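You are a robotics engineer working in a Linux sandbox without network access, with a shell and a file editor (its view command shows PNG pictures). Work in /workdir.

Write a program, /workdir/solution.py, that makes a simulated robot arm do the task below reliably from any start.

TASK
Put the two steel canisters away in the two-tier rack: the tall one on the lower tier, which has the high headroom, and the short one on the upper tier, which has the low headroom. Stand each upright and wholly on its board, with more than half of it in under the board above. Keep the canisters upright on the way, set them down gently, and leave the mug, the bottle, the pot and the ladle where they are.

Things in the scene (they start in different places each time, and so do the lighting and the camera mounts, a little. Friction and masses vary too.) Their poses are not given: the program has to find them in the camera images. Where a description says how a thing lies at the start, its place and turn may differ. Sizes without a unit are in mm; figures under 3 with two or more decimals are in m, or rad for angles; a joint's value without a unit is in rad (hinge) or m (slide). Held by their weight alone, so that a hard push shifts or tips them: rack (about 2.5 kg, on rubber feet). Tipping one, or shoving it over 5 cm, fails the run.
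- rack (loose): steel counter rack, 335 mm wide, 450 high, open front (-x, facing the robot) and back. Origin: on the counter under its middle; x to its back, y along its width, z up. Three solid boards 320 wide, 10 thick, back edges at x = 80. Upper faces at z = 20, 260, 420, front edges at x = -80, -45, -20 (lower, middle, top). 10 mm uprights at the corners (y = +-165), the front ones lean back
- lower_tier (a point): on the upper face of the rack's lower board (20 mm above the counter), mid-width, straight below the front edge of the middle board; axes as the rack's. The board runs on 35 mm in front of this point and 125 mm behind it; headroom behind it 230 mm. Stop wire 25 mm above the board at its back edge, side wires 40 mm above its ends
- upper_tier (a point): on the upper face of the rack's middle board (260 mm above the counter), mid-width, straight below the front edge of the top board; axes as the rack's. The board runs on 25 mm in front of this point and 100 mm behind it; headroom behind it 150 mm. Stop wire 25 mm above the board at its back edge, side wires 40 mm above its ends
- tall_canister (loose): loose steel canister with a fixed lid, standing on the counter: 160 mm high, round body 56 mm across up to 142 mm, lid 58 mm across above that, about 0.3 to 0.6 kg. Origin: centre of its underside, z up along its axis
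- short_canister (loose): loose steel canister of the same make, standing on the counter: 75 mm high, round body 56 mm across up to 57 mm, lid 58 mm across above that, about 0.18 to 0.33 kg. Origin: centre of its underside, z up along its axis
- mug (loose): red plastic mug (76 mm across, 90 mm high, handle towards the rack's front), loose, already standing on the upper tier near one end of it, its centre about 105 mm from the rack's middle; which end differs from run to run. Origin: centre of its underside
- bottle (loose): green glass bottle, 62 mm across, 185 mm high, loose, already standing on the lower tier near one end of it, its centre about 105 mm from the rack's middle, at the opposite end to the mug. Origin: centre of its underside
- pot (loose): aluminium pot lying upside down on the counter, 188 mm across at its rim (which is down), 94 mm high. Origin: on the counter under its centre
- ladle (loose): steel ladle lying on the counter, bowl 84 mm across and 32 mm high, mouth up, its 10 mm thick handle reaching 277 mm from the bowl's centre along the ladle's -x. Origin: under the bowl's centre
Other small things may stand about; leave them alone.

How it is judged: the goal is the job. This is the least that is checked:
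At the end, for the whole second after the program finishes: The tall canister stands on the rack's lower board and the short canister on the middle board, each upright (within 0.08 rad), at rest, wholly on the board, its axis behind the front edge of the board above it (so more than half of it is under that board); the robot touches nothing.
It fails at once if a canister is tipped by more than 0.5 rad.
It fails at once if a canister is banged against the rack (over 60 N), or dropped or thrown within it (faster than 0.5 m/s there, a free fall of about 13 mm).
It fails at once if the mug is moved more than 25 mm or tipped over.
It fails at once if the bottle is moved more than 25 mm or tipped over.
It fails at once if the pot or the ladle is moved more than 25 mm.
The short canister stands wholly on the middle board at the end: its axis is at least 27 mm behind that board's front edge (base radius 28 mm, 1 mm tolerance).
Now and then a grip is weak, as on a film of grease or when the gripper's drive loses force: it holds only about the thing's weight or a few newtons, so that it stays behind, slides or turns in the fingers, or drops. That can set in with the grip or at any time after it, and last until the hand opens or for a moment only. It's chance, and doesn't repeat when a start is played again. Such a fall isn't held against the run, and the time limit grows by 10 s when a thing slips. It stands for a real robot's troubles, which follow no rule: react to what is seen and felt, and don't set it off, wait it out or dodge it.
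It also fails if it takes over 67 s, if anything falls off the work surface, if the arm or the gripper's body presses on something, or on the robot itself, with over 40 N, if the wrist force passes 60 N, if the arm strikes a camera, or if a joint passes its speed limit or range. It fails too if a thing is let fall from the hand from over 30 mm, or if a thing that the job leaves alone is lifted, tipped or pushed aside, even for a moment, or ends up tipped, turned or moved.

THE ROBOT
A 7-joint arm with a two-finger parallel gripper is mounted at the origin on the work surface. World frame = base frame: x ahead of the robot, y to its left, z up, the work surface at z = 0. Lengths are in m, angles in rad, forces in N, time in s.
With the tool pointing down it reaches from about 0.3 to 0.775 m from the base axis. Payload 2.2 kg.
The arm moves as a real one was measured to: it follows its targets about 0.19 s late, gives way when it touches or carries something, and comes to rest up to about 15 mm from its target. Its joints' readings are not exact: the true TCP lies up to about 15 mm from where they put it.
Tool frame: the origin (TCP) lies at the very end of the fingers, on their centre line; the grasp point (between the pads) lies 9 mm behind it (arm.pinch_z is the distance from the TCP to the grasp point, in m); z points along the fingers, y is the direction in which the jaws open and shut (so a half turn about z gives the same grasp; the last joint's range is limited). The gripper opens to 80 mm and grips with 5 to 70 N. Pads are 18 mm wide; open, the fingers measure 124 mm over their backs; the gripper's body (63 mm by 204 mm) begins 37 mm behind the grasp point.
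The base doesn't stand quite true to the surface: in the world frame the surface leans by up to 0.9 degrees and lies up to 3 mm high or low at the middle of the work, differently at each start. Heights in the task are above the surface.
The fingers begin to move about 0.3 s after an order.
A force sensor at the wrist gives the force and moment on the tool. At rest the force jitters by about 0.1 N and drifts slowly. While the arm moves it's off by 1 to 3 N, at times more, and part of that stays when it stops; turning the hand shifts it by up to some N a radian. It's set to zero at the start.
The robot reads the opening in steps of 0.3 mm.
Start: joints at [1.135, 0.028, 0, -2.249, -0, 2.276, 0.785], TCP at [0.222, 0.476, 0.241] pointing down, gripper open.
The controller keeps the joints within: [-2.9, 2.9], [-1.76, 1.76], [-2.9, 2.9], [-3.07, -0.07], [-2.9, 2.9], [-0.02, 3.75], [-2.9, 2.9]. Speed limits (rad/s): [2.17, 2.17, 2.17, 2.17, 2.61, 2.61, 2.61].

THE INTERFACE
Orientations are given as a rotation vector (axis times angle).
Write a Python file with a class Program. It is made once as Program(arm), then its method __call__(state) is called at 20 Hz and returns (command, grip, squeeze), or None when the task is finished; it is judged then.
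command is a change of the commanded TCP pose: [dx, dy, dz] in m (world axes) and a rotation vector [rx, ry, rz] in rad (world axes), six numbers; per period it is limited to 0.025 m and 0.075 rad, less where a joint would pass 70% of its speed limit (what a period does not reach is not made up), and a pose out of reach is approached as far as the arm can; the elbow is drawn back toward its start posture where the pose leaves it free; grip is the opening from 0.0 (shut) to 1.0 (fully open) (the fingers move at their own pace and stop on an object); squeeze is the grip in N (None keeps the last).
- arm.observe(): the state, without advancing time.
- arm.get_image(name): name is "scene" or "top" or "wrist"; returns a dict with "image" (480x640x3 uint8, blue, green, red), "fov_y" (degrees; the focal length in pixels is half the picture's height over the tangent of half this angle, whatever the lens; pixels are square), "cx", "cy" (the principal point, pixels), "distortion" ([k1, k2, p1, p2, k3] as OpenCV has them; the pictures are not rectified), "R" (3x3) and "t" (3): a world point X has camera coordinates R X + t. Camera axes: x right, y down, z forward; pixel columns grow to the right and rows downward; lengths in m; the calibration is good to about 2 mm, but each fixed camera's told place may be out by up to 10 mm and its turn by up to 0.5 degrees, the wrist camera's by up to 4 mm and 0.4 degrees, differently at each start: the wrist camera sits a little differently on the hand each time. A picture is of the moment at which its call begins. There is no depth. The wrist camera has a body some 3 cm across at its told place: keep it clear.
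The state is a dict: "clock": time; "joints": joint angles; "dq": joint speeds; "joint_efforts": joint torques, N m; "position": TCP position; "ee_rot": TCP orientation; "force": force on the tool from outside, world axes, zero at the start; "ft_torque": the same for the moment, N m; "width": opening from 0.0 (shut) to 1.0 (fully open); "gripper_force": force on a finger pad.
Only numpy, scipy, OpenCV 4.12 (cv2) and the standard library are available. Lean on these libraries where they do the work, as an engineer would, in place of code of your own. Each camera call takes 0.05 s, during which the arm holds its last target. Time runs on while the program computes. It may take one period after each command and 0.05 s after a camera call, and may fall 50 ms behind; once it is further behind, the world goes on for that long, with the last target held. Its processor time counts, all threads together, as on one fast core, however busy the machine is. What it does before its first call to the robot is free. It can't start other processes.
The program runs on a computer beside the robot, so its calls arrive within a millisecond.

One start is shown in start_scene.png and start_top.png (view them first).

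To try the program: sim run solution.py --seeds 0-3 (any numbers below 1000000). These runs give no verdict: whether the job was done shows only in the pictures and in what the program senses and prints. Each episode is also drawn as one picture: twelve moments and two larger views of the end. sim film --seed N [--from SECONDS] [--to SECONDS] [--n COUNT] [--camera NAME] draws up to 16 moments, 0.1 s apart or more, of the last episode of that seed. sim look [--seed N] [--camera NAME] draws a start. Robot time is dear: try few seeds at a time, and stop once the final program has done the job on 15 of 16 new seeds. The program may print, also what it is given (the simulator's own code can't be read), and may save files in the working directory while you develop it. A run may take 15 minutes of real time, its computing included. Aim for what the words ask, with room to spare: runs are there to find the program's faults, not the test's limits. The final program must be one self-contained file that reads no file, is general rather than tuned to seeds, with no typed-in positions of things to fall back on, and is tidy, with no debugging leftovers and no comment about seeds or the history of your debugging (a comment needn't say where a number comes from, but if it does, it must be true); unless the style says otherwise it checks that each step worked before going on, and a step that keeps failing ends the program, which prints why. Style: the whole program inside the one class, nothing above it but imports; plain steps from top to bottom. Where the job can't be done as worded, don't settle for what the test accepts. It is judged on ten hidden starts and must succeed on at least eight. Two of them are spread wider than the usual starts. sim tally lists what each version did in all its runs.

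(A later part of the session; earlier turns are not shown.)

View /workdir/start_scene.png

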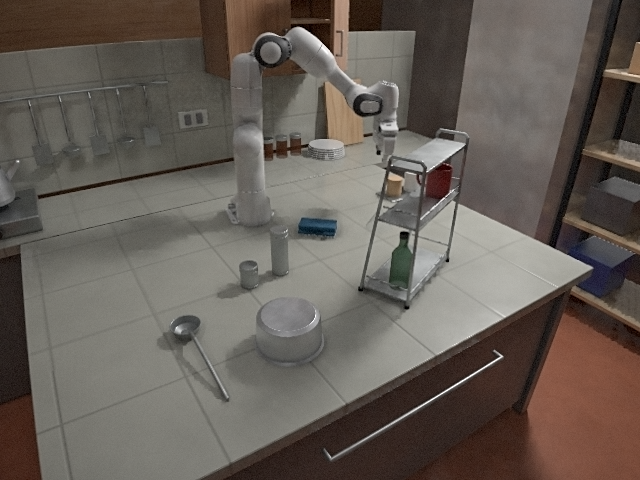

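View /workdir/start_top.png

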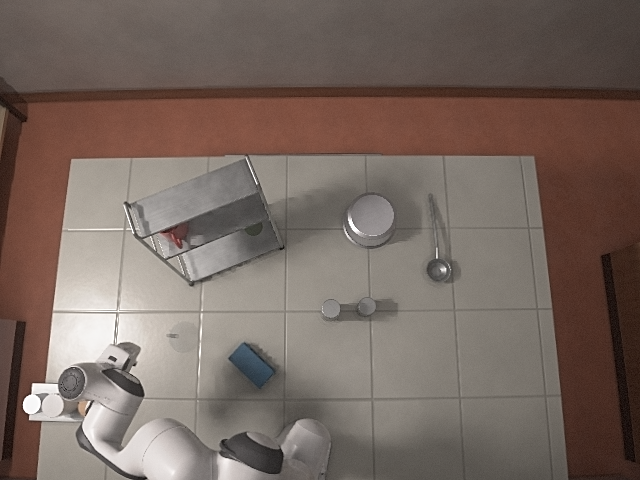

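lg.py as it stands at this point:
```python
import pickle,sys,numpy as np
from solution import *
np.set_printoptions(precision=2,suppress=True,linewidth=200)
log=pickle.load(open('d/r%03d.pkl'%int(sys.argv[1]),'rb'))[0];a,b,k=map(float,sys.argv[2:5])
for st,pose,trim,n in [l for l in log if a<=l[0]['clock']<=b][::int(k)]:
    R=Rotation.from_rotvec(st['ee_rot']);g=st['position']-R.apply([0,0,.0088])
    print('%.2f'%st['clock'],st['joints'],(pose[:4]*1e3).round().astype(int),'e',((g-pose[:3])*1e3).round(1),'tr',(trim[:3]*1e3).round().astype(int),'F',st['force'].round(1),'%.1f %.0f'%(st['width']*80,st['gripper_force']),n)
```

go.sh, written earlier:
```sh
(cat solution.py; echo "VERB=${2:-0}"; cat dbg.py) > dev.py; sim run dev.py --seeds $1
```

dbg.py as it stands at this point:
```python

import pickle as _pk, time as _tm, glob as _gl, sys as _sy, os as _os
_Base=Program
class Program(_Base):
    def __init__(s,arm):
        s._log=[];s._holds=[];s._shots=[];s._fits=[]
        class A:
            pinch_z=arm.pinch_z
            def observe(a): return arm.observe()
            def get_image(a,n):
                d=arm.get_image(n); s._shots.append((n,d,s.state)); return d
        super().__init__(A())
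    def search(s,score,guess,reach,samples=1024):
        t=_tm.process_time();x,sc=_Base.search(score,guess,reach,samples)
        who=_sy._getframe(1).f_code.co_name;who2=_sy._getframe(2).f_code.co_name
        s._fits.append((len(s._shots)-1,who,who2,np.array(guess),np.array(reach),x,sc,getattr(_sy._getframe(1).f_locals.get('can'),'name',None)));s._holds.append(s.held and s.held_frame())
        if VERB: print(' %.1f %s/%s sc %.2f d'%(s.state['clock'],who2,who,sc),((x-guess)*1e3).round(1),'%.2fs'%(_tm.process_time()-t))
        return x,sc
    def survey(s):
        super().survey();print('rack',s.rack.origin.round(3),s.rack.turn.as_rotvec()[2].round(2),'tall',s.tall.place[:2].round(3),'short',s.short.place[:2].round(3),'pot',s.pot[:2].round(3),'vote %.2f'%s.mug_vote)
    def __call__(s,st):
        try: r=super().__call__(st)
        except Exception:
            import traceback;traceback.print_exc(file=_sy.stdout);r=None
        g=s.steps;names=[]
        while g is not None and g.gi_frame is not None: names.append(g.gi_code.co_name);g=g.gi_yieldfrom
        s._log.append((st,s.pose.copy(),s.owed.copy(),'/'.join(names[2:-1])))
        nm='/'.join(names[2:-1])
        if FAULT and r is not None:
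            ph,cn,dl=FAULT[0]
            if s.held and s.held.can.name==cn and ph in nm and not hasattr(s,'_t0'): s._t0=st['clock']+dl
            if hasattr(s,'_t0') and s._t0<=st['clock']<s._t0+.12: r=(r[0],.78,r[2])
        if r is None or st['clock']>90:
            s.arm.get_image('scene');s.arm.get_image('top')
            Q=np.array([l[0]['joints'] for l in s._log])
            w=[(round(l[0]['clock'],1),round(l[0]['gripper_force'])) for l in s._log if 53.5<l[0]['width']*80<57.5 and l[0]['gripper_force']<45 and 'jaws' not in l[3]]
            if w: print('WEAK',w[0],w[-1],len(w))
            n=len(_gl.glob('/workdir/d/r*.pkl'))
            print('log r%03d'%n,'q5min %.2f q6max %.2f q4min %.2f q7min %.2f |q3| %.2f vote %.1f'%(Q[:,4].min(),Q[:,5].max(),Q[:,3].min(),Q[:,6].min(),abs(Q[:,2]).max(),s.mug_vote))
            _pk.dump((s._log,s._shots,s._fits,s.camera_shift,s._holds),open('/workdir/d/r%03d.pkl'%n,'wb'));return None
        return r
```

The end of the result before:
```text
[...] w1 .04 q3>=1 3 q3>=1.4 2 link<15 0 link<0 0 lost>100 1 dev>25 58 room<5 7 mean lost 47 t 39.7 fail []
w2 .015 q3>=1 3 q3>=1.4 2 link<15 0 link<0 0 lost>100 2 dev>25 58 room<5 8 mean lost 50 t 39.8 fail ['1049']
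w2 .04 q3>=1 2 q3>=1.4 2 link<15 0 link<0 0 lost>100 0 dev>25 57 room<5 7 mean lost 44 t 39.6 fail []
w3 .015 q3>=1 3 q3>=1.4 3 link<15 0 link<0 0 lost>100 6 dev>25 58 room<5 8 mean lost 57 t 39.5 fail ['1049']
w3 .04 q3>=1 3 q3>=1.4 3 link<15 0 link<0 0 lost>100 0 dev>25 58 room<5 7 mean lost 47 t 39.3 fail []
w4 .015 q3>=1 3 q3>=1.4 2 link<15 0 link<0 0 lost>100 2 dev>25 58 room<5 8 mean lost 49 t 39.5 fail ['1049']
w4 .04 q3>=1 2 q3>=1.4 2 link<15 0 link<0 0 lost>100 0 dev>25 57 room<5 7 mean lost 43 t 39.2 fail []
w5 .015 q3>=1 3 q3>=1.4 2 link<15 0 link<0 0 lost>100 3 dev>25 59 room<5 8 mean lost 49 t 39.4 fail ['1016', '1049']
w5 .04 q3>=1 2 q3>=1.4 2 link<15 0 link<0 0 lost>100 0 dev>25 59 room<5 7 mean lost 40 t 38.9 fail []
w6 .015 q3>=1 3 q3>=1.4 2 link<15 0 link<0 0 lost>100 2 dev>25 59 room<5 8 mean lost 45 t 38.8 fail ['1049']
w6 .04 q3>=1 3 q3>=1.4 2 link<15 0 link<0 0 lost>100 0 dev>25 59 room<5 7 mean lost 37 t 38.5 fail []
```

```bash
cd /workdir && sed -i "s/st\['clock'\]>90/st['clock']>STOP/" dbg.py && sed -i 's/cat solution.py;/cat ${M:-solution}.py; echo "STOP=${STOP:-90}";/' go.sh && for m in w6 w4; do M=$m STOP=23 bash go.sh 301 0 ""; done; for n in 29 30; do python3 lg.py $n 15.5 23 6 | cut -c1-112; echo; done
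```

```text
seed 301: ran (24.42 s, 0.92 s of it while the program computed)
  peaks (forces smoothed over 0.04 s; joint_speed as a share of its limit): {'wrist_N': 5.94, 'joint_speed': 0.38}
  printed:
    rack [0.711 0.054 0.   ] 0.37 tall [ 0.565 -0.17 ] short [ 0.43  -0.235] pot [ 0.758 -0.256] vote -0.50
    16.6 s, tall canister: stands 12 mm behind the edge above.
    log r029 q5min -1.90 q6max 3.63 q4min -2.66 q7min -0.90 |q3| 0.41 vote -2.1
1 run
seed 301: ran (24.43 s, 0.88 s of it while the program computed)
  peaks (forces smoothed over 0.04 s; joint_speed as a share of its limit): {'wrist_N': 5.94, 'joint_speed': 0.39}
  printed:
    rack [0.711 0.054 0.   ] 0.37 tall [ 0.565 -0.17 ] short [ 0.43  -0.235] pot [ 0.758 -0.256] vote -0.50
    16.2 s, tall canister: stands 13 mm behind the edge above.
    log r030 q5min -1.90 q6max 3.59 q4min -2.64 q7min -1.10 |q3| 0.41 vote -2.1
1 run
15.50 [ 0.1   0.68 -0.35 -1.65 -1.89  3.61 -0.67] [657   7 176 219] e [27.2 10.  -8.7] tr [0 0 0] F [1.6 0.6 0.4
15.80 [ 0.09  0.58 -0.33 -1.8  -1.82  3.53 -0.73] [639   0 183  88] e [26.4  6.5 -7.3] tr [0 0 0] F [ 1.4 -0.5  
16.10 [ 0.04  0.46 -0.25 -1.98 -1.7   3.39 -0.81] [621  -7 189 -38] e [21.5 10.3 -8.1] tr [0 0 0] F [ 1.   0.5 -
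16.40 [-0.07  0.37 -0.13 -2.09 -1.68  3.28 -0.81] [619  -8 190 -52] e [ 2.1  0.8 -0.9] tr [0 0 0] F [1.  0.1 0.4
16.81 [-0.11  0.35 -0.08 -2.11 -1.68  3.24 -0.78] [ 615  -10  195 -110] e [ 2.9  4.1 -4.7] tr [0 0 0] F [1.  0.1
17.11 [-0.11  0.31 -0.05 -2.15 -1.59  3.16 -0.78] [ 596  -18  217 -361] e [ 21.7   5.  -21.9] tr [0 0 0] F [ 1.4
17.41 [-0.09  0.19 -0.02 -2.26 -1.38  2.96 -0.77] [ 572  -28  245 -668] e [ 28.6   7.5 -25.6] tr [0 0 0] F [ 1.2
17.71 [-0.05  0.06  0.   -2.35 -1.2   2.73 -0.69] [ 536  -62  260 -927] e [ 34.3  33.1 -15.4] tr [0 0 0] F [ 1.2
18.01 [-0.06 -0.04 -0.01 -2.43 -1.12  2.6  -0.6 ] [  482  -126   261 -1117] e [50.8 57.7 -5.3] tr [0 0 0] F [ 1.
18.31 [-0.13 -0.14 -0.04 -2.53 -1.11  2.53 -0.53] [  430  -177   242 -1265] e [52.2 49.  15.7] tr [0 0 0] F [-0.
18.61 [-0.21 -0.19 -0.05 -2.63 -1.19  2.52 -0.4 ] [  417  -189   162 -1300] e [14.8 23.  72.3] tr [0 0 0] F [ 0.
18.91 [-0.26 -0.05 -0.05 -2.65 -1.42  2.57 -0.13] [  417  -189   119 -1300] e [-5.7 10.8 53.7] tr [0 0 0] F [-0.
19.21 [-0.28  0.09 -0.05 -2.59 -1.53  2.59  0.01] [  417  -189   118 -1300] e [ 0.4  3.9 13.2] tr [0 0 0] F [ 1.
19.62 [-0.29  0.13 -0.06 -2.57 -1.58  2.59  0.06] [  424  -196   112 -1300] e [-3.7  8.   8.2] tr [0 0 0] F [ 0.
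19.93 [-0.3   0.17 -0.07 -2.54 -1.62  2.61  0.08] [  434  -217    88 -1300] e [-8.  18.8 27.1] tr [0 0 0] F [ 0.
20.23 [-0.32  0.26 -0.08 -2.48 -1.68  2.62  0.12] [  434  -219    86 -1300] e [-3.6  4.   4.5] tr [0 0 0] F [-0.
20.57 [-0.32  0.29 -0.08 -2.45 -1.7   2.63  0.14] [  436  -226    77 -1300] e [0.5 8.9 9.1] tr [0 0 0] F [ 0.1 -
20.88 [-0.33  0.32 -0.09 -2.44 -1.74  2.64  0.17] [  438  -236    64 -1300] e [-2.6  9.1 13.7] tr [0 0 0] F [ 0.
21.18 [-0.35  0.36 -0.09 -2.4  -1.76  2.64  0.19] [  438  -236    64 -1300] e [-0.8  1.8  1.5] tr [0 0 0] F [-0.
21.48 [-0.35  0.37 -0.09 -2.4  -1.78  2.64  0.2 ] [  438  -236    64 -1300] e [0.9 0.5 0. ] tr [0 0 0] F [ 0.2 -
21.77 [-0.35  0.37 -0.09 -2.4  -1.78  2.65  0.2 ] [  438  -236    64 -1300] e [ 0.3 -0.6 -0. ] tr [0 0 0] F [ 0.
22.12 [-0.35  0.37 -0.09 -2.4  -1.78  2.65  0.2 ] [  438  -236    74 -1300] e [  0.3  -0.7 -10. ] tr [0 0 0] F [
22.43 [-0.35  0.36 -0.09 -2.4  -1.77  2.65  0.2 ] [  438  -236    86 -1300] e [  2.   -0.4 -19.1] tr [0 0 0] F [
22.77 [-0.36  0.33 -0.09 -2.41 -1.74  2.65  0.15] [  438  -236    90 -1300] e [ 3.7 -1.2 -9.8] tr [0 0 0] F [ 0.

15.53 [ 0.05  0.68 -0.28 -1.65 -1.89  3.59 -0.7 ] [652   4 177 300] e [ 34.8  13.9 -11.3] tr [0 0 0] F [2.  0.8 
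15.82 [-0.05  0.58 -0.2  -1.81 -1.8   3.57 -0.88] [620  -9 189 300] e [ 39.   11.  -13.7] tr [0 0 0] F [ 1.6 -0.
16.12 [-0.11  0.46 -0.16 -1.99 -1.7   3.54 -1.05] [619  -9 189 300] e [ 6.5  1.4 -0.8] tr [0 0 0] F [ 0.4  0.1 -
16.53 [-0.11  0.43 -0.15 -2.04 -1.67  3.53 -1.09] [606 -14 204 300] e [ 10.5  10.2 -14.3] tr [0 0 0] F [ 1.4  0.
16.83 [-0.11  0.39 -0.19 -2.06 -1.72  3.54 -1.06] [584 -23 228 300] e [ 23.3   4.4 -24.5] tr [0 0 0] F [ 1.1 -0.
17.13 [-0.09  0.32 -0.23 -2.1  -1.8   3.56 -0.98] [582 -23 230 300] e [ 7.3  0.3 -3.3] tr [0 0 0] F [ 1.1 -0.5  
17.43 [-0.07  0.3  -0.25 -2.11 -1.83  3.55 -0.96] [596 -60 216 189] e [-11.5  30.5   8.2] tr [0 0 0] F [1.3 0.5 
17.73 [-0.02  0.3  -0.32 -2.11 -1.83  3.42 -0.95] [606 -99 209  76] e [-13.3  35.9   7.3] tr [0 0 0] F [ 0.9 -1.
18.03 [-0.05  0.3  -0.27 -2.11 -1.82  3.22 -0.96] [ 611 -139  207  -41] e [-4.8 45.1  1.8] tr [0 0 0] F [1.5 0.7
18.33 [-0.1   0.3  -0.22 -2.11 -1.82  3.05 -0.97] [ 612 -180  210 -170] e [-1.2 40.3 -2.2] tr [0 0 0] F [ 0.8 -1
18.63 [-0.12  0.29 -0.2  -2.11 -1.82  2.89 -0.98] [ 612 -187  215 -268] e [ 0.  15.9 -4.6] tr [0 0 0] F [ 1.3 -0
18.93 [-0.13  0.28 -0.18 -2.12 -1.66  2.82 -1.01] [ 612 -187  228 -511] e [  1.8   6.2 -10.9] tr [0 0 0] F [0.7 
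19.23 [-0.14  0.26 -0.16 -2.13 -1.39  2.74 -1.03] [ 612 -187  243 -784] e [  1.6   0.7 -13. ] tr [0 0 0] F [ 0.9
19.53 [-0.14  0.23 -0.13 -2.13 -1.18  2.66 -0.93] [  599  -187   256 -1037] e [  9.9  -0.6 -13.6] tr [0 0 0] F [
19.83 [-0.13  0.19 -0.13 -2.16 -1.1   2.58 -0.74] [  526  -188   260 -1187] e [67.8 -1.1 -7.5] tr [0 0 0] F [ 1.
20.13 [-0.13  0.03 -0.13 -2.34 -1.1   2.53 -0.58] [  441  -188   245 -1276] e [86.5  0.5 10. ] tr [0 0 0] F [ 0.
20.43 [-0.17 -0.14 -0.13 -2.57 -1.19  2.52 -0.43] [  417  -189   168 -1300] e [29.5  0.4 69.7] tr [0 0 0] F [-0.
20.73 [-0.21 -0.06 -0.12 -2.64 -1.41  2.57 -0.15] [  417  -189   120 -1300] e [-3.3  4.1 57.6] tr [0 0 0] F [-0.
21.03 [-0.23  0.08 -0.11 -2.6  -1.53  2.59 -0.  ] [  417  -189   118 -1300] e [-2.1  1.4 16.5] tr [0 0 0] F [ 0.
21.38 [-0.24  0.13 -0.11 -2.57 -1.58  2.6   0.05] [  420  -192   115 -1300] e [-0.7  3.3  6.8] tr [0 0 0] F [ 0.
21.68 [-0.25  0.15 -0.11 -2.55 -1.61  2.61  0.08] [  433  -214    91 -1300] e [-9.5 19.3 26. ] tr [0 0 0] F [ 0.
21.98 [-0.28  0.25 -0.11 -2.49 -1.67  2.63  0.12] [  434  -218    86 -1300] e [-3.8  6.7  8.4] tr [0 0 0] F [ 0.
22.33 [-0.29  0.29 -0.11 -2.46 -1.69  2.63  0.14] [  435  -221    83 -1300] e [1.1 4.3 2.8] tr [0 0 0] F [ 0.8 -
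22.63 [-0.3   0.3  -0.11 -2.45 -1.72  2.64  0.16] [  438  -235    65 -1300] e [-2.1 12.5 17.2] tr [0 0 0] F [ 0.
22.93 [-0.32  0.35 -0.11 -2.41 -1.76  2.65  0.19] [  438  -236    64 -1300] e [-1.7  2.9  3.8] tr [0 0 0] F [ 0.
```

```bash
cd /workdir && python3 - <<'E'
import pickle,numpy as np
for n in (19,20):
    l=pickle.load(open('d/r%03d.pkl'%n,'rb'))[0];print(n,l[-1][0]['clock'])
E
for m in w6 w4; do M=$m STOP=24 bash go.sh 15 0 ""; done; for n in 31 32; do python3 lg.py $n 15.5 24 8 | cut -c1-112; echo; done
```

```text
19 32.6083
20 35.25
seed 15: ran (25.48 s, 0.88 s of it while the program computed)
  peaks (forces smoothed over 0.04 s; joint_speed as a share of its limit): {'wrist_N': 6.06, 'joint_speed': 0.36}
  printed:
    rack [0.632 0.315 0.   ] 0.11 tall [ 0.43 -0.18] short [ 0.35  -0.315] pot [ 0.726 -0.2  ] vote 1.44
    17.1 s, tall canister: stands 18 mm behind the edge above.
    log r031 q5min -1.86 q6max 2.99 q4min -2.73 q7min -0.67 |q3| 0.38 vote 1.6
1 run
seed 15: ran (25.42 s, 1.02 s of it while the program computed)
  peaks (forces smoothed over 0.04 s; joint_speed as a share of its limit): {'wrist_N': 6.07, 'joint_speed': 0.36}
  printed:
    rack [0.632 0.315 0.   ] 0.11 tall [ 0.43 -0.18] short [ 0.35  -0.315] pot [ 0.726 -0.2  ] vote 1.44
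    17.2 s, tall canister: stands 18 mm behind the edge above.
    log r032 q5min -1.86 q6max 2.99 q4min -2.73 q7min -0.69 |q3| 0.38 vote 1.6
1 run
15.50 [ 0.52  0.49 -0.09 -1.93 -1.44  2.97 -0.65] [605 331 171 124] e [0. 0. 1.] tr [0 0 0] F [-0.9 -1.4  0.3] 5
15.95 [ 0.54  0.5  -0.11 -1.93 -1.41  2.98 -0.66] [605 331 171 124] e [1.5 1.8 2.5] tr [0 0 0] F [-0.6 -1.   0.3
16.35 [ 0.57  0.5  -0.15 -1.93 -1.41  2.99 -0.67] [578 328 179 124] e [29.1  5.8 -3.5] tr [0 0 0] F [-0.  -0.2  
16.75 [ 0.63  0.42 -0.19 -2.03 -1.46  2.99 -0.59] [530 322 194 124] e [ 38.8  11.5 -15.5] tr [0 0 0] F [-0.7  0.
17.15 [ 0.66  0.3  -0.19 -2.16 -1.52  2.97 -0.53] [529 322 195 120] e [ 5.7 -1.4  0.8] tr [0 0 0] F [-0.5 -0.7  
17.65 [ 0.67  0.26 -0.18 -2.2  -1.49  2.89 -0.51] [483 315 233 -69] e [ 40.7   4.8 -32.1] tr [0 0 0] F [-0.  -0.
18.05 [ 0.73  0.05 -0.11 -2.35 -1.25  2.63 -0.51] [ 459  250  260 -365] e [ 16.8  55.6 -14.3] tr [0 0 0] F [-2. 
18.45 [ 0.66 -0.1  -0.14 -2.49 -1.16  2.51 -0.49] [ 472  139  260 -631] e [-5.5 73.7 -3.4] tr [0 0 0] F [-0.8 -1
18.85 [ 0.52 -0.18 -0.19 -2.55 -1.14  2.45 -0.45] [ 479   23  260 -870] e [-4.1 84.2 -0.3] tr [0 0 0] F [-1.6  0
19.25 [ 0.36 -0.22 -0.24 -2.59 -1.14  2.43 -0.44] [  455   -93   260 -1099] e [15.9 90.3 -1.1] tr [0 0 0] F [-0.
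19.65 [ 0.16 -0.27 -0.29 -2.64 -1.16  2.42 -0.44] [  404  -196   260 -1338] e [38.5 81.  -0.5] tr [0 0 0] F [-0.
20.05 [-0.05 -0.33 -0.32 -2.69 -1.19  2.4  -0.43] [  352  -262   222 -1520] e [33.8 51.1 35.6] tr [0 0 0] F [-0.
20.45 [-0.2  -0.19 -0.32 -2.73 -1.4   2.51 -0.18] [  348  -267   126 -1533] e [-0.3 18.3 70.5] tr [0 0 0] F [-0.
20.85 [-0.25  0.05 -0.29 -2.65 -1.54  2.58  0.04] [  348  -267   118 -1533] e [ 1.8  8.1 11.7] tr [0 0 0] F [-0.
21.38 [-0.3   0.1  -0.27 -2.62 -1.6   2.61  0.1 ] [  348  -286   103 -1533] e [ 1.7 17.1 15.1] tr [0 0 0] F [-0.
21.78 [-0.37  0.2  -0.27 -2.56 -1.72  2.65  0.17] [  348  -306    81 -1533] e [-2.2 11.3 16.5] tr [0 0 0] F [-0.
22.18 [-0.41  0.27 -0.24 -2.51 -1.76  2.66  0.22] [  348  -306    81 -1533] e [ 2.5  3.1 -0.5] tr [0 0 0] F [-0.
22.63 [-0.45  0.28 -0.21 -2.5  -1.8   2.66  0.24] [  348  -322    60 -1533] e [ 0.3 11.9 17.4] tr [0 0 0] F [-0.
23.03 [-0.5   0.34 -0.19 -2.46 -1.84  2.67  0.28] [  348  -323    59 -1533] e [0.3 2.6 1.5] tr [0 0 0] F [-0.3  
23.43 [-0.53  0.35 -0.16 -2.45 -1.86  2.67  0.28] [  348  -323    59 -1533] e [ 0.8  0.4 -0.7] tr [0 0 0] F [-0.
23.83 [-0.55  0.35 -0.14 -2.45 -1.86  2.67  0.28] [  348  -323    59 -1533] e [ 1.   1.1 -1.4] tr [0 0 0] F [-0.

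15.53 [ 0.52  0.49 -0.09 -1.93 -1.43  2.96 -0.67] [603 332 162 123] e [ 1.3 -0.1 10.1] tr [0 0 0] F [-0.9 -1.1 -
15.97 [ 0.54  0.5  -0.11 -1.93 -1.4   2.97 -0.67] [605 332 171 123] e [1.  1.4 1.5] tr [0 0 0] F [-0.4 -0.2 -0.7
16.38 [ 0.57  0.5  -0.14 -1.92 -1.39  2.98 -0.68] [585 329 177 123] e [23.4  4.6 -0.8] tr [0 0 0] F [-0.3 -0.6  
16.77 [ 0.63  0.44 -0.19 -2.02 -1.43  2.99 -0.63] [533 323 194 123] e [ 42.2  11.7 -17.3] tr [0 0 0] F [-0.7 -0.
17.18 [ 0.66  0.3  -0.2  -2.15 -1.5   2.97 -0.55] [530 322 195 123] e [ 6.3 -0.1  1.5] tr [0 0 0] F [-0.8 -0.3  
17.71 [ 0.68  0.27 -0.19 -2.19 -1.49  2.91 -0.53] [491 318 226 -31] e [ 35.3   2.  -27.9] tr [0 0 0] F [-0.4 -0.
18.11 [ 0.74  0.07 -0.13 -2.33 -1.26  2.66 -0.53] [ 457  263  260 -329] e [ 23.1  50.2 -18.3] tr [0 0 0] F [-1.8
18.51 [ 0.68 -0.09 -0.14 -2.47 -1.16  2.52 -0.5 ] [ 470  154  260 -600] e [-5.  72.4 -3.9] tr [0 0 0] F [ 0.  -0
18.91 [ 0.55 -0.17 -0.18 -2.54 -1.14  2.46 -0.45] [ 480   38  260 -841] e [-6.1 83.4 -0.4] tr [0 0 0] F [-0.9  0
19.31 [ 0.38 -0.21 -0.23 -2.58 -1.14  2.43 -0.44] [  459   -79   260 -1070] e [14.1 90.2 -1.1] tr [0 0 0] F [-0.
19.71 [ 0.19 -0.26 -0.28 -2.63 -1.15  2.42 -0.44] [  412  -184   260 -1307] e [35.1 82.7 -0.6] tr [0 0 0] F [-0.
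20.11 [-0.02 -0.32 -0.32 -2.68 -1.18  2.4  -0.44] [  355  -258   233 -1508] e [38.3 57.6 25.6] tr [0 0 0] F [-0.
20.51 [-0.19 -0.23 -0.32 -2.73 -1.37  2.49 -0.23] [  348  -267   133 -1533] e [ 2.2 19.6 77. ] tr [0 0 0] F [-0.
20.91 [-0.24  0.03 -0.3  -2.66 -1.53  2.58  0.02] [  348  -267   118 -1533] e [ 0.1  9.8 15.5] tr [0 0 0] F [ 0.
21.42 [-0.3   0.1  -0.27 -2.62 -1.6   2.61  0.09] [  348  -281   107 -1533] e [ 1.6 12.8 11.5] tr [0 0 0] F [-0.
21.82 [-0.36  0.18 -0.27 -2.57 -1.7   2.65  0.16] [  348  -306    81 -1533] e [-1.9 14.7 20.8] tr [0 0 0] F [-0.
22.22 [-0.4   0.26 -0.24 -2.52 -1.75  2.66  0.21] [  348  -306    81 -1533] e [ 2.2  3.6 -0.2] tr [0 0 0] F [-0.
22.67 [-0.44  0.27 -0.22 -2.51 -1.79  2.66  0.23] [  348  -320    62 -1533] e [ 0.5 11.8 16.7] tr [0 0 0] F [-0.
23.07 [-0.49  0.34 -0.19 -2.46 -1.84  2.67  0.27] [  348  -323    59 -1533] e [-0.3  3.   2.8] tr [0 0 0] F [-0.
23.47 [-0.52  0.35 -0.17 -2.45 -1.85  2.67  0.28] [  348  -323    59 -1533] e [ 1.   0.5 -0.6] tr [0 0 0] F [-0.
23.87 [-0.55  0.35 -0.14 -2.45 -1.86  2.67  0.28] [  348  -323    59 -1533] e [ 0.9  1.  -1.3] tr [0 0 0] F [-0.
```

```bash
cd /workdir && for m in w6 w4; do M=$m STOP=23 bash go.sh 16 0 ""; done; for n in 33 34; do python3 lg.py $n 14.5 23 7 | cut -c1-100; echo; done
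```

```text
seed 16: ran (24.41 s, 1.06 s of it while the program computed)
  peaks (forces smoothed over 0.04 s; joint_speed as a share of its limit): {'wrist_N': 5.33, 'joint_speed': 0.59}
  printed:
    rack [0.706 0.097 0.   ] 0.21 tall [0.565 0.01 ] short [ 0.485 -0.3  ] pot [ 0.742 -0.232] vote -1.45
    11.6 s, tall canister: moved 5 mm in the jaws.
    16.0 s, tall canister: stands 10 mm behind the edge above.
    22.1 s, short canister: the grip went weak.
    WEAK (22.1, 17) (22.6, 7) 12
    log r033 q5min -2.02 q6max 3.35 q4min -2.54 q7min -1.59 |q3| 1.64 vote -2.4
1 run
seed 16: ran (24.45 s, 0.85 s of it while the program computed)
  peaks (forces smoothed over 0.04 s; joint_speed as a share of its limit): {'wrist_N': 5.33, 'joint_speed': 0.41}
  printed:
    rack [0.706 0.097 0.   ] 0.21 tall [0.565 0.01 ] short [ 0.485 -0.3  ] pot [ 0.742 -0.232] vote -1.45
    15.3 s, tall canister: stands 15 mm behind the edge above.
    log r034 q5min -2.02 q6max 3.42 q4min -2.54 q7min -1.87 |q3| 0.41 vote -2.4
1 run
14.54 [ 0.    0.54 -0.08 -1.96 -1.15  3.31 -1.33] [686  60 173 124] e [4.1 1.3 0.1] tr [0 0 0] F [0.
14.89 [ 0.03  0.53 -0.1  -2.   -1.04  3.31 -1.44] [659  54 183  89] e [ 27.    4.1 -12.6] tr [0 0 0]
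15.24 [ 0.3   0.46 -0.37 -2.13 -0.86  3.35 -1.48] [636  49 191 -62] e [24.2  4.8 -8.6] tr [0 0 0] F 
15.59 [ 0.64  0.42 -0.68 -2.27 -0.62  3.35 -1.52] [ 614   45  198 -205] e [19.2  4.3 -4.2] tr [0 0 0
15.94 [ 0.87  0.41 -0.86 -2.36 -0.44  3.35 -1.56] [ 613   44  198 -213] e [2.  5.1 0. ] tr [0 0 0] F
16.39 [ 0.96  0.41 -0.94 -2.38 -0.33  3.32 -1.59] [ 595   40  216 -363] e [ 15.8  -0.8 -12.7] tr [0 
16.74 [ 1.34  0.43 -1.25 -2.44 -0.17  3.16 -1.54] [ 565   31  243 -605] e [ 19.8   8.6 -19.4] tr [0 
17.09 [ 1.58  0.5  -1.46 -2.48 -0.06  3.03 -1.43] [ 547   -9  259 -818] e [ 17.6  35.5 -18.3] tr [0 
17.44 [ 1.64  0.58 -1.6  -2.5  -0.    2.92 -1.35] [  530  -107   260 -1033] e [16.9 77.4 -2.2] tr [0
17.79 [ 1.51  0.6  -1.63 -2.51  0.02  2.88 -1.33] [  498  -204   259 -1241] e [26.3 80.9  0.9] tr [0
18.14 [ 1.34  0.61 -1.61 -2.52  0.02  2.86 -1.3 ] [  475  -252   200 -1351] e [17.9 46.3 51.2] tr [0
18.49 [ 1.04  0.66 -1.33 -2.52  0.04  3.   -1.21] [  475  -253   124 -1354] e [ 6.4 19.3 56.6] tr [0
18.84 [ 0.89  0.75 -1.17 -2.52  0.06  3.09 -1.14] [  475  -253   118 -1354] e [-4.3  7.5 13.6] tr [0
19.29 [ 0.82  0.76 -1.12 -2.49  0.06  3.12 -1.14] [  484  -259   114 -1354] e [-9.   4.9  7.1] tr [0
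19.64 [ 0.74  0.78 -1.06 -2.43  0.06  3.12 -1.14] [  496  -279    91 -1354] e [-6.2 19.  20.1] tr [0
19.99 [ 0.65  0.82 -1.   -2.39  0.06  3.15 -1.14] [  496  -279    91 -1354] e [-3.3 -0.2  3.8] tr [0
20.39 [ 0.64  0.83 -0.99 -2.37  0.06  3.16 -1.14] [  498  -292    76 -1354] e [-1.2 13.6 14.2] tr [0
20.74 [ 0.56  0.86 -0.94 -2.34  0.06  3.19 -1.14] [  500  -297    69 -1354] e [-2.4  2.3  5.6] tr [0
21.09 [ 0.55  0.88 -0.93 -2.32  0.06  3.19 -1.14] [  500  -297    69 -1354] e [1.2 2.4 1. ] tr [0 0 
21.44 [ 0.54  0.88 -0.92 -2.32  0.06  3.19 -1.14] [  500  -297    69 -1354] e [-0.2 -0.5  0.2] tr [0
21.79 [ 0.54  0.88 -0.92 -2.32  0.06  3.19 -1.14] [  500  -297    69 -1354] e [ 0.3  0.2 -0.3] tr [0
22.19 [ 0.54  0.88 -0.92 -2.32  0.06  3.19 -1.14] [  500  -297    66 -1354] e [-0.   0.   2.7] tr [0
22.54 [ 0.53  0.88 -0.91 -2.32  0.06  3.2  -1.14] [  500  -297    60 -1354] e [-0.1  0.5  5.3] tr [0

14.50 [-0.    0.55 -0.07 -1.94 -1.23  3.29 -1.25] [666  60 178 123] e [24.6  2.7 -8. ] tr [0 0 0] F 
14.85 [ 0.19  0.48 -0.29 -2.07 -1.11  3.38 -1.33] [620  50 193 123] e [ 41.    8.5 -15. ] tr [0 0 0]
15.20 [ 0.31  0.36 -0.41 -2.25 -0.95  3.41 -1.49] [612  48 196 123] e [11.   2.7 -0.9] tr [0 0 0] F 
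15.70 [ 0.31  0.33 -0.4  -2.33 -0.82  3.42 -1.63] [598  45 210 123] e [ 11.8   2.  -14.7] tr [0 0 0]
16.05 [ 0.26  0.24 -0.34 -2.39 -0.77  3.42 -1.71] [574  40 236 123] e [ 22.2   6.5 -18.9] tr [0 0 0]
16.40 [ 0.2   0.14 -0.27 -2.47 -0.72  3.37 -1.78] [569  32 226 102] e [6.8 8.3 9.2] tr [0 0 0] F [0.
16.75 [ 0.22  0.13 -0.29 -2.49 -0.65  3.24 -1.85] [549   6 192  44] e [14.1 18.  22.6] tr [0 0 0] F 
17.10 [ 0.22  0.12 -0.29 -2.49 -0.63  3.06 -1.87] [521 -21 164   6] e [23.8 23.7 23.8] tr [0 0 0] F 
17.45 [ 0.22  0.12 -0.29 -2.49 -0.63  2.86 -1.87] [507 -33 161 -60] e [10.8 10.7  2.5] tr [0 0 0] F 
17.80 [ 0.22  0.09 -0.28 -2.49 -0.58  2.76 -1.8 ] [ 507  -33  197 -350] e [  0.3   1.6 -27.8] tr [0 
18.15 [ 0.21  0.01 -0.24 -2.45 -0.42  2.6  -1.66] [ 507  -33  239 -694] e [  1.6   1.7 -33.1] tr [0 
18.50 [ 0.17 -0.06 -0.21 -2.43 -0.36  2.51 -1.43] [ 506  -78  260 -961] e [  1.7  37.5 -19. ] tr [0 
18.85 [ 0.06 -0.09 -0.21 -2.43 -0.5   2.51 -1.16] [  497  -166   260 -1153] e [ 6.9 66.4 -3.8] tr [0
19.20 [-0.08 -0.09 -0.2  -2.43 -0.8   2.52 -0.84] [  479  -238   242 -1319] e [11.  59.1 20.6] tr [0
19.55 [-0.18 -0.   -0.2  -2.44 -1.13  2.58 -0.49] [  475  -253   151 -1354] e [-0.7 24.8 75.5] tr [0
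19.90 [-0.2   0.21 -0.2  -2.39 -1.36  2.62 -0.19] [  475  -253   118 -1354] e [-2.1 14.6 28.3] tr [0
20.25 [-0.21  0.28 -0.21 -2.34 -1.44  2.64 -0.1 ] [  475  -253   118 -1354] e [4.3 4.2 7.1] tr [0 0 
20.70 [-0.22  0.3  -0.21 -2.33 -1.46  2.65 -0.09] [  492  -272   107 -1354] e [-14.   17.8  13.5] tr
21.05 [-0.25  0.39 -0.22 -2.26 -1.47  2.69 -0.08] [  495  -284    93 -1354] e [-4.7  8.4 10.5] tr [0
21.45 [-0.26  0.43 -0.22 -2.22 -1.49  2.7  -0.07] [  495  -289    87 -1354] e [0.8 6.4 6.5] tr [0 0 
21.80 [-0.27  0.46 -0.23 -2.2  -1.52  2.71 -0.05] [  498  -302    70 -1354] e [-2.5 10.3 13.9] tr [0
22.15 [-0.28  0.51 -0.23 -2.16 -1.53  2.73 -0.03] [  498  -302    70 -1354] e [0.  1.7 1. ] tr [0 0 
22.50 [-0.28  0.51 -0.23 -2.16 -1.54  2.73 -0.02] [  498  -302    70 -1354] e [1.3 0.8 0.6] tr [0 0 
22.85 [-0.28  0.51 -0.23 -2.16 -1.54  2.73 -0.02] [  498  -302    70 -1354] e [ 0.6 -0.3  0.3] tr [0
```

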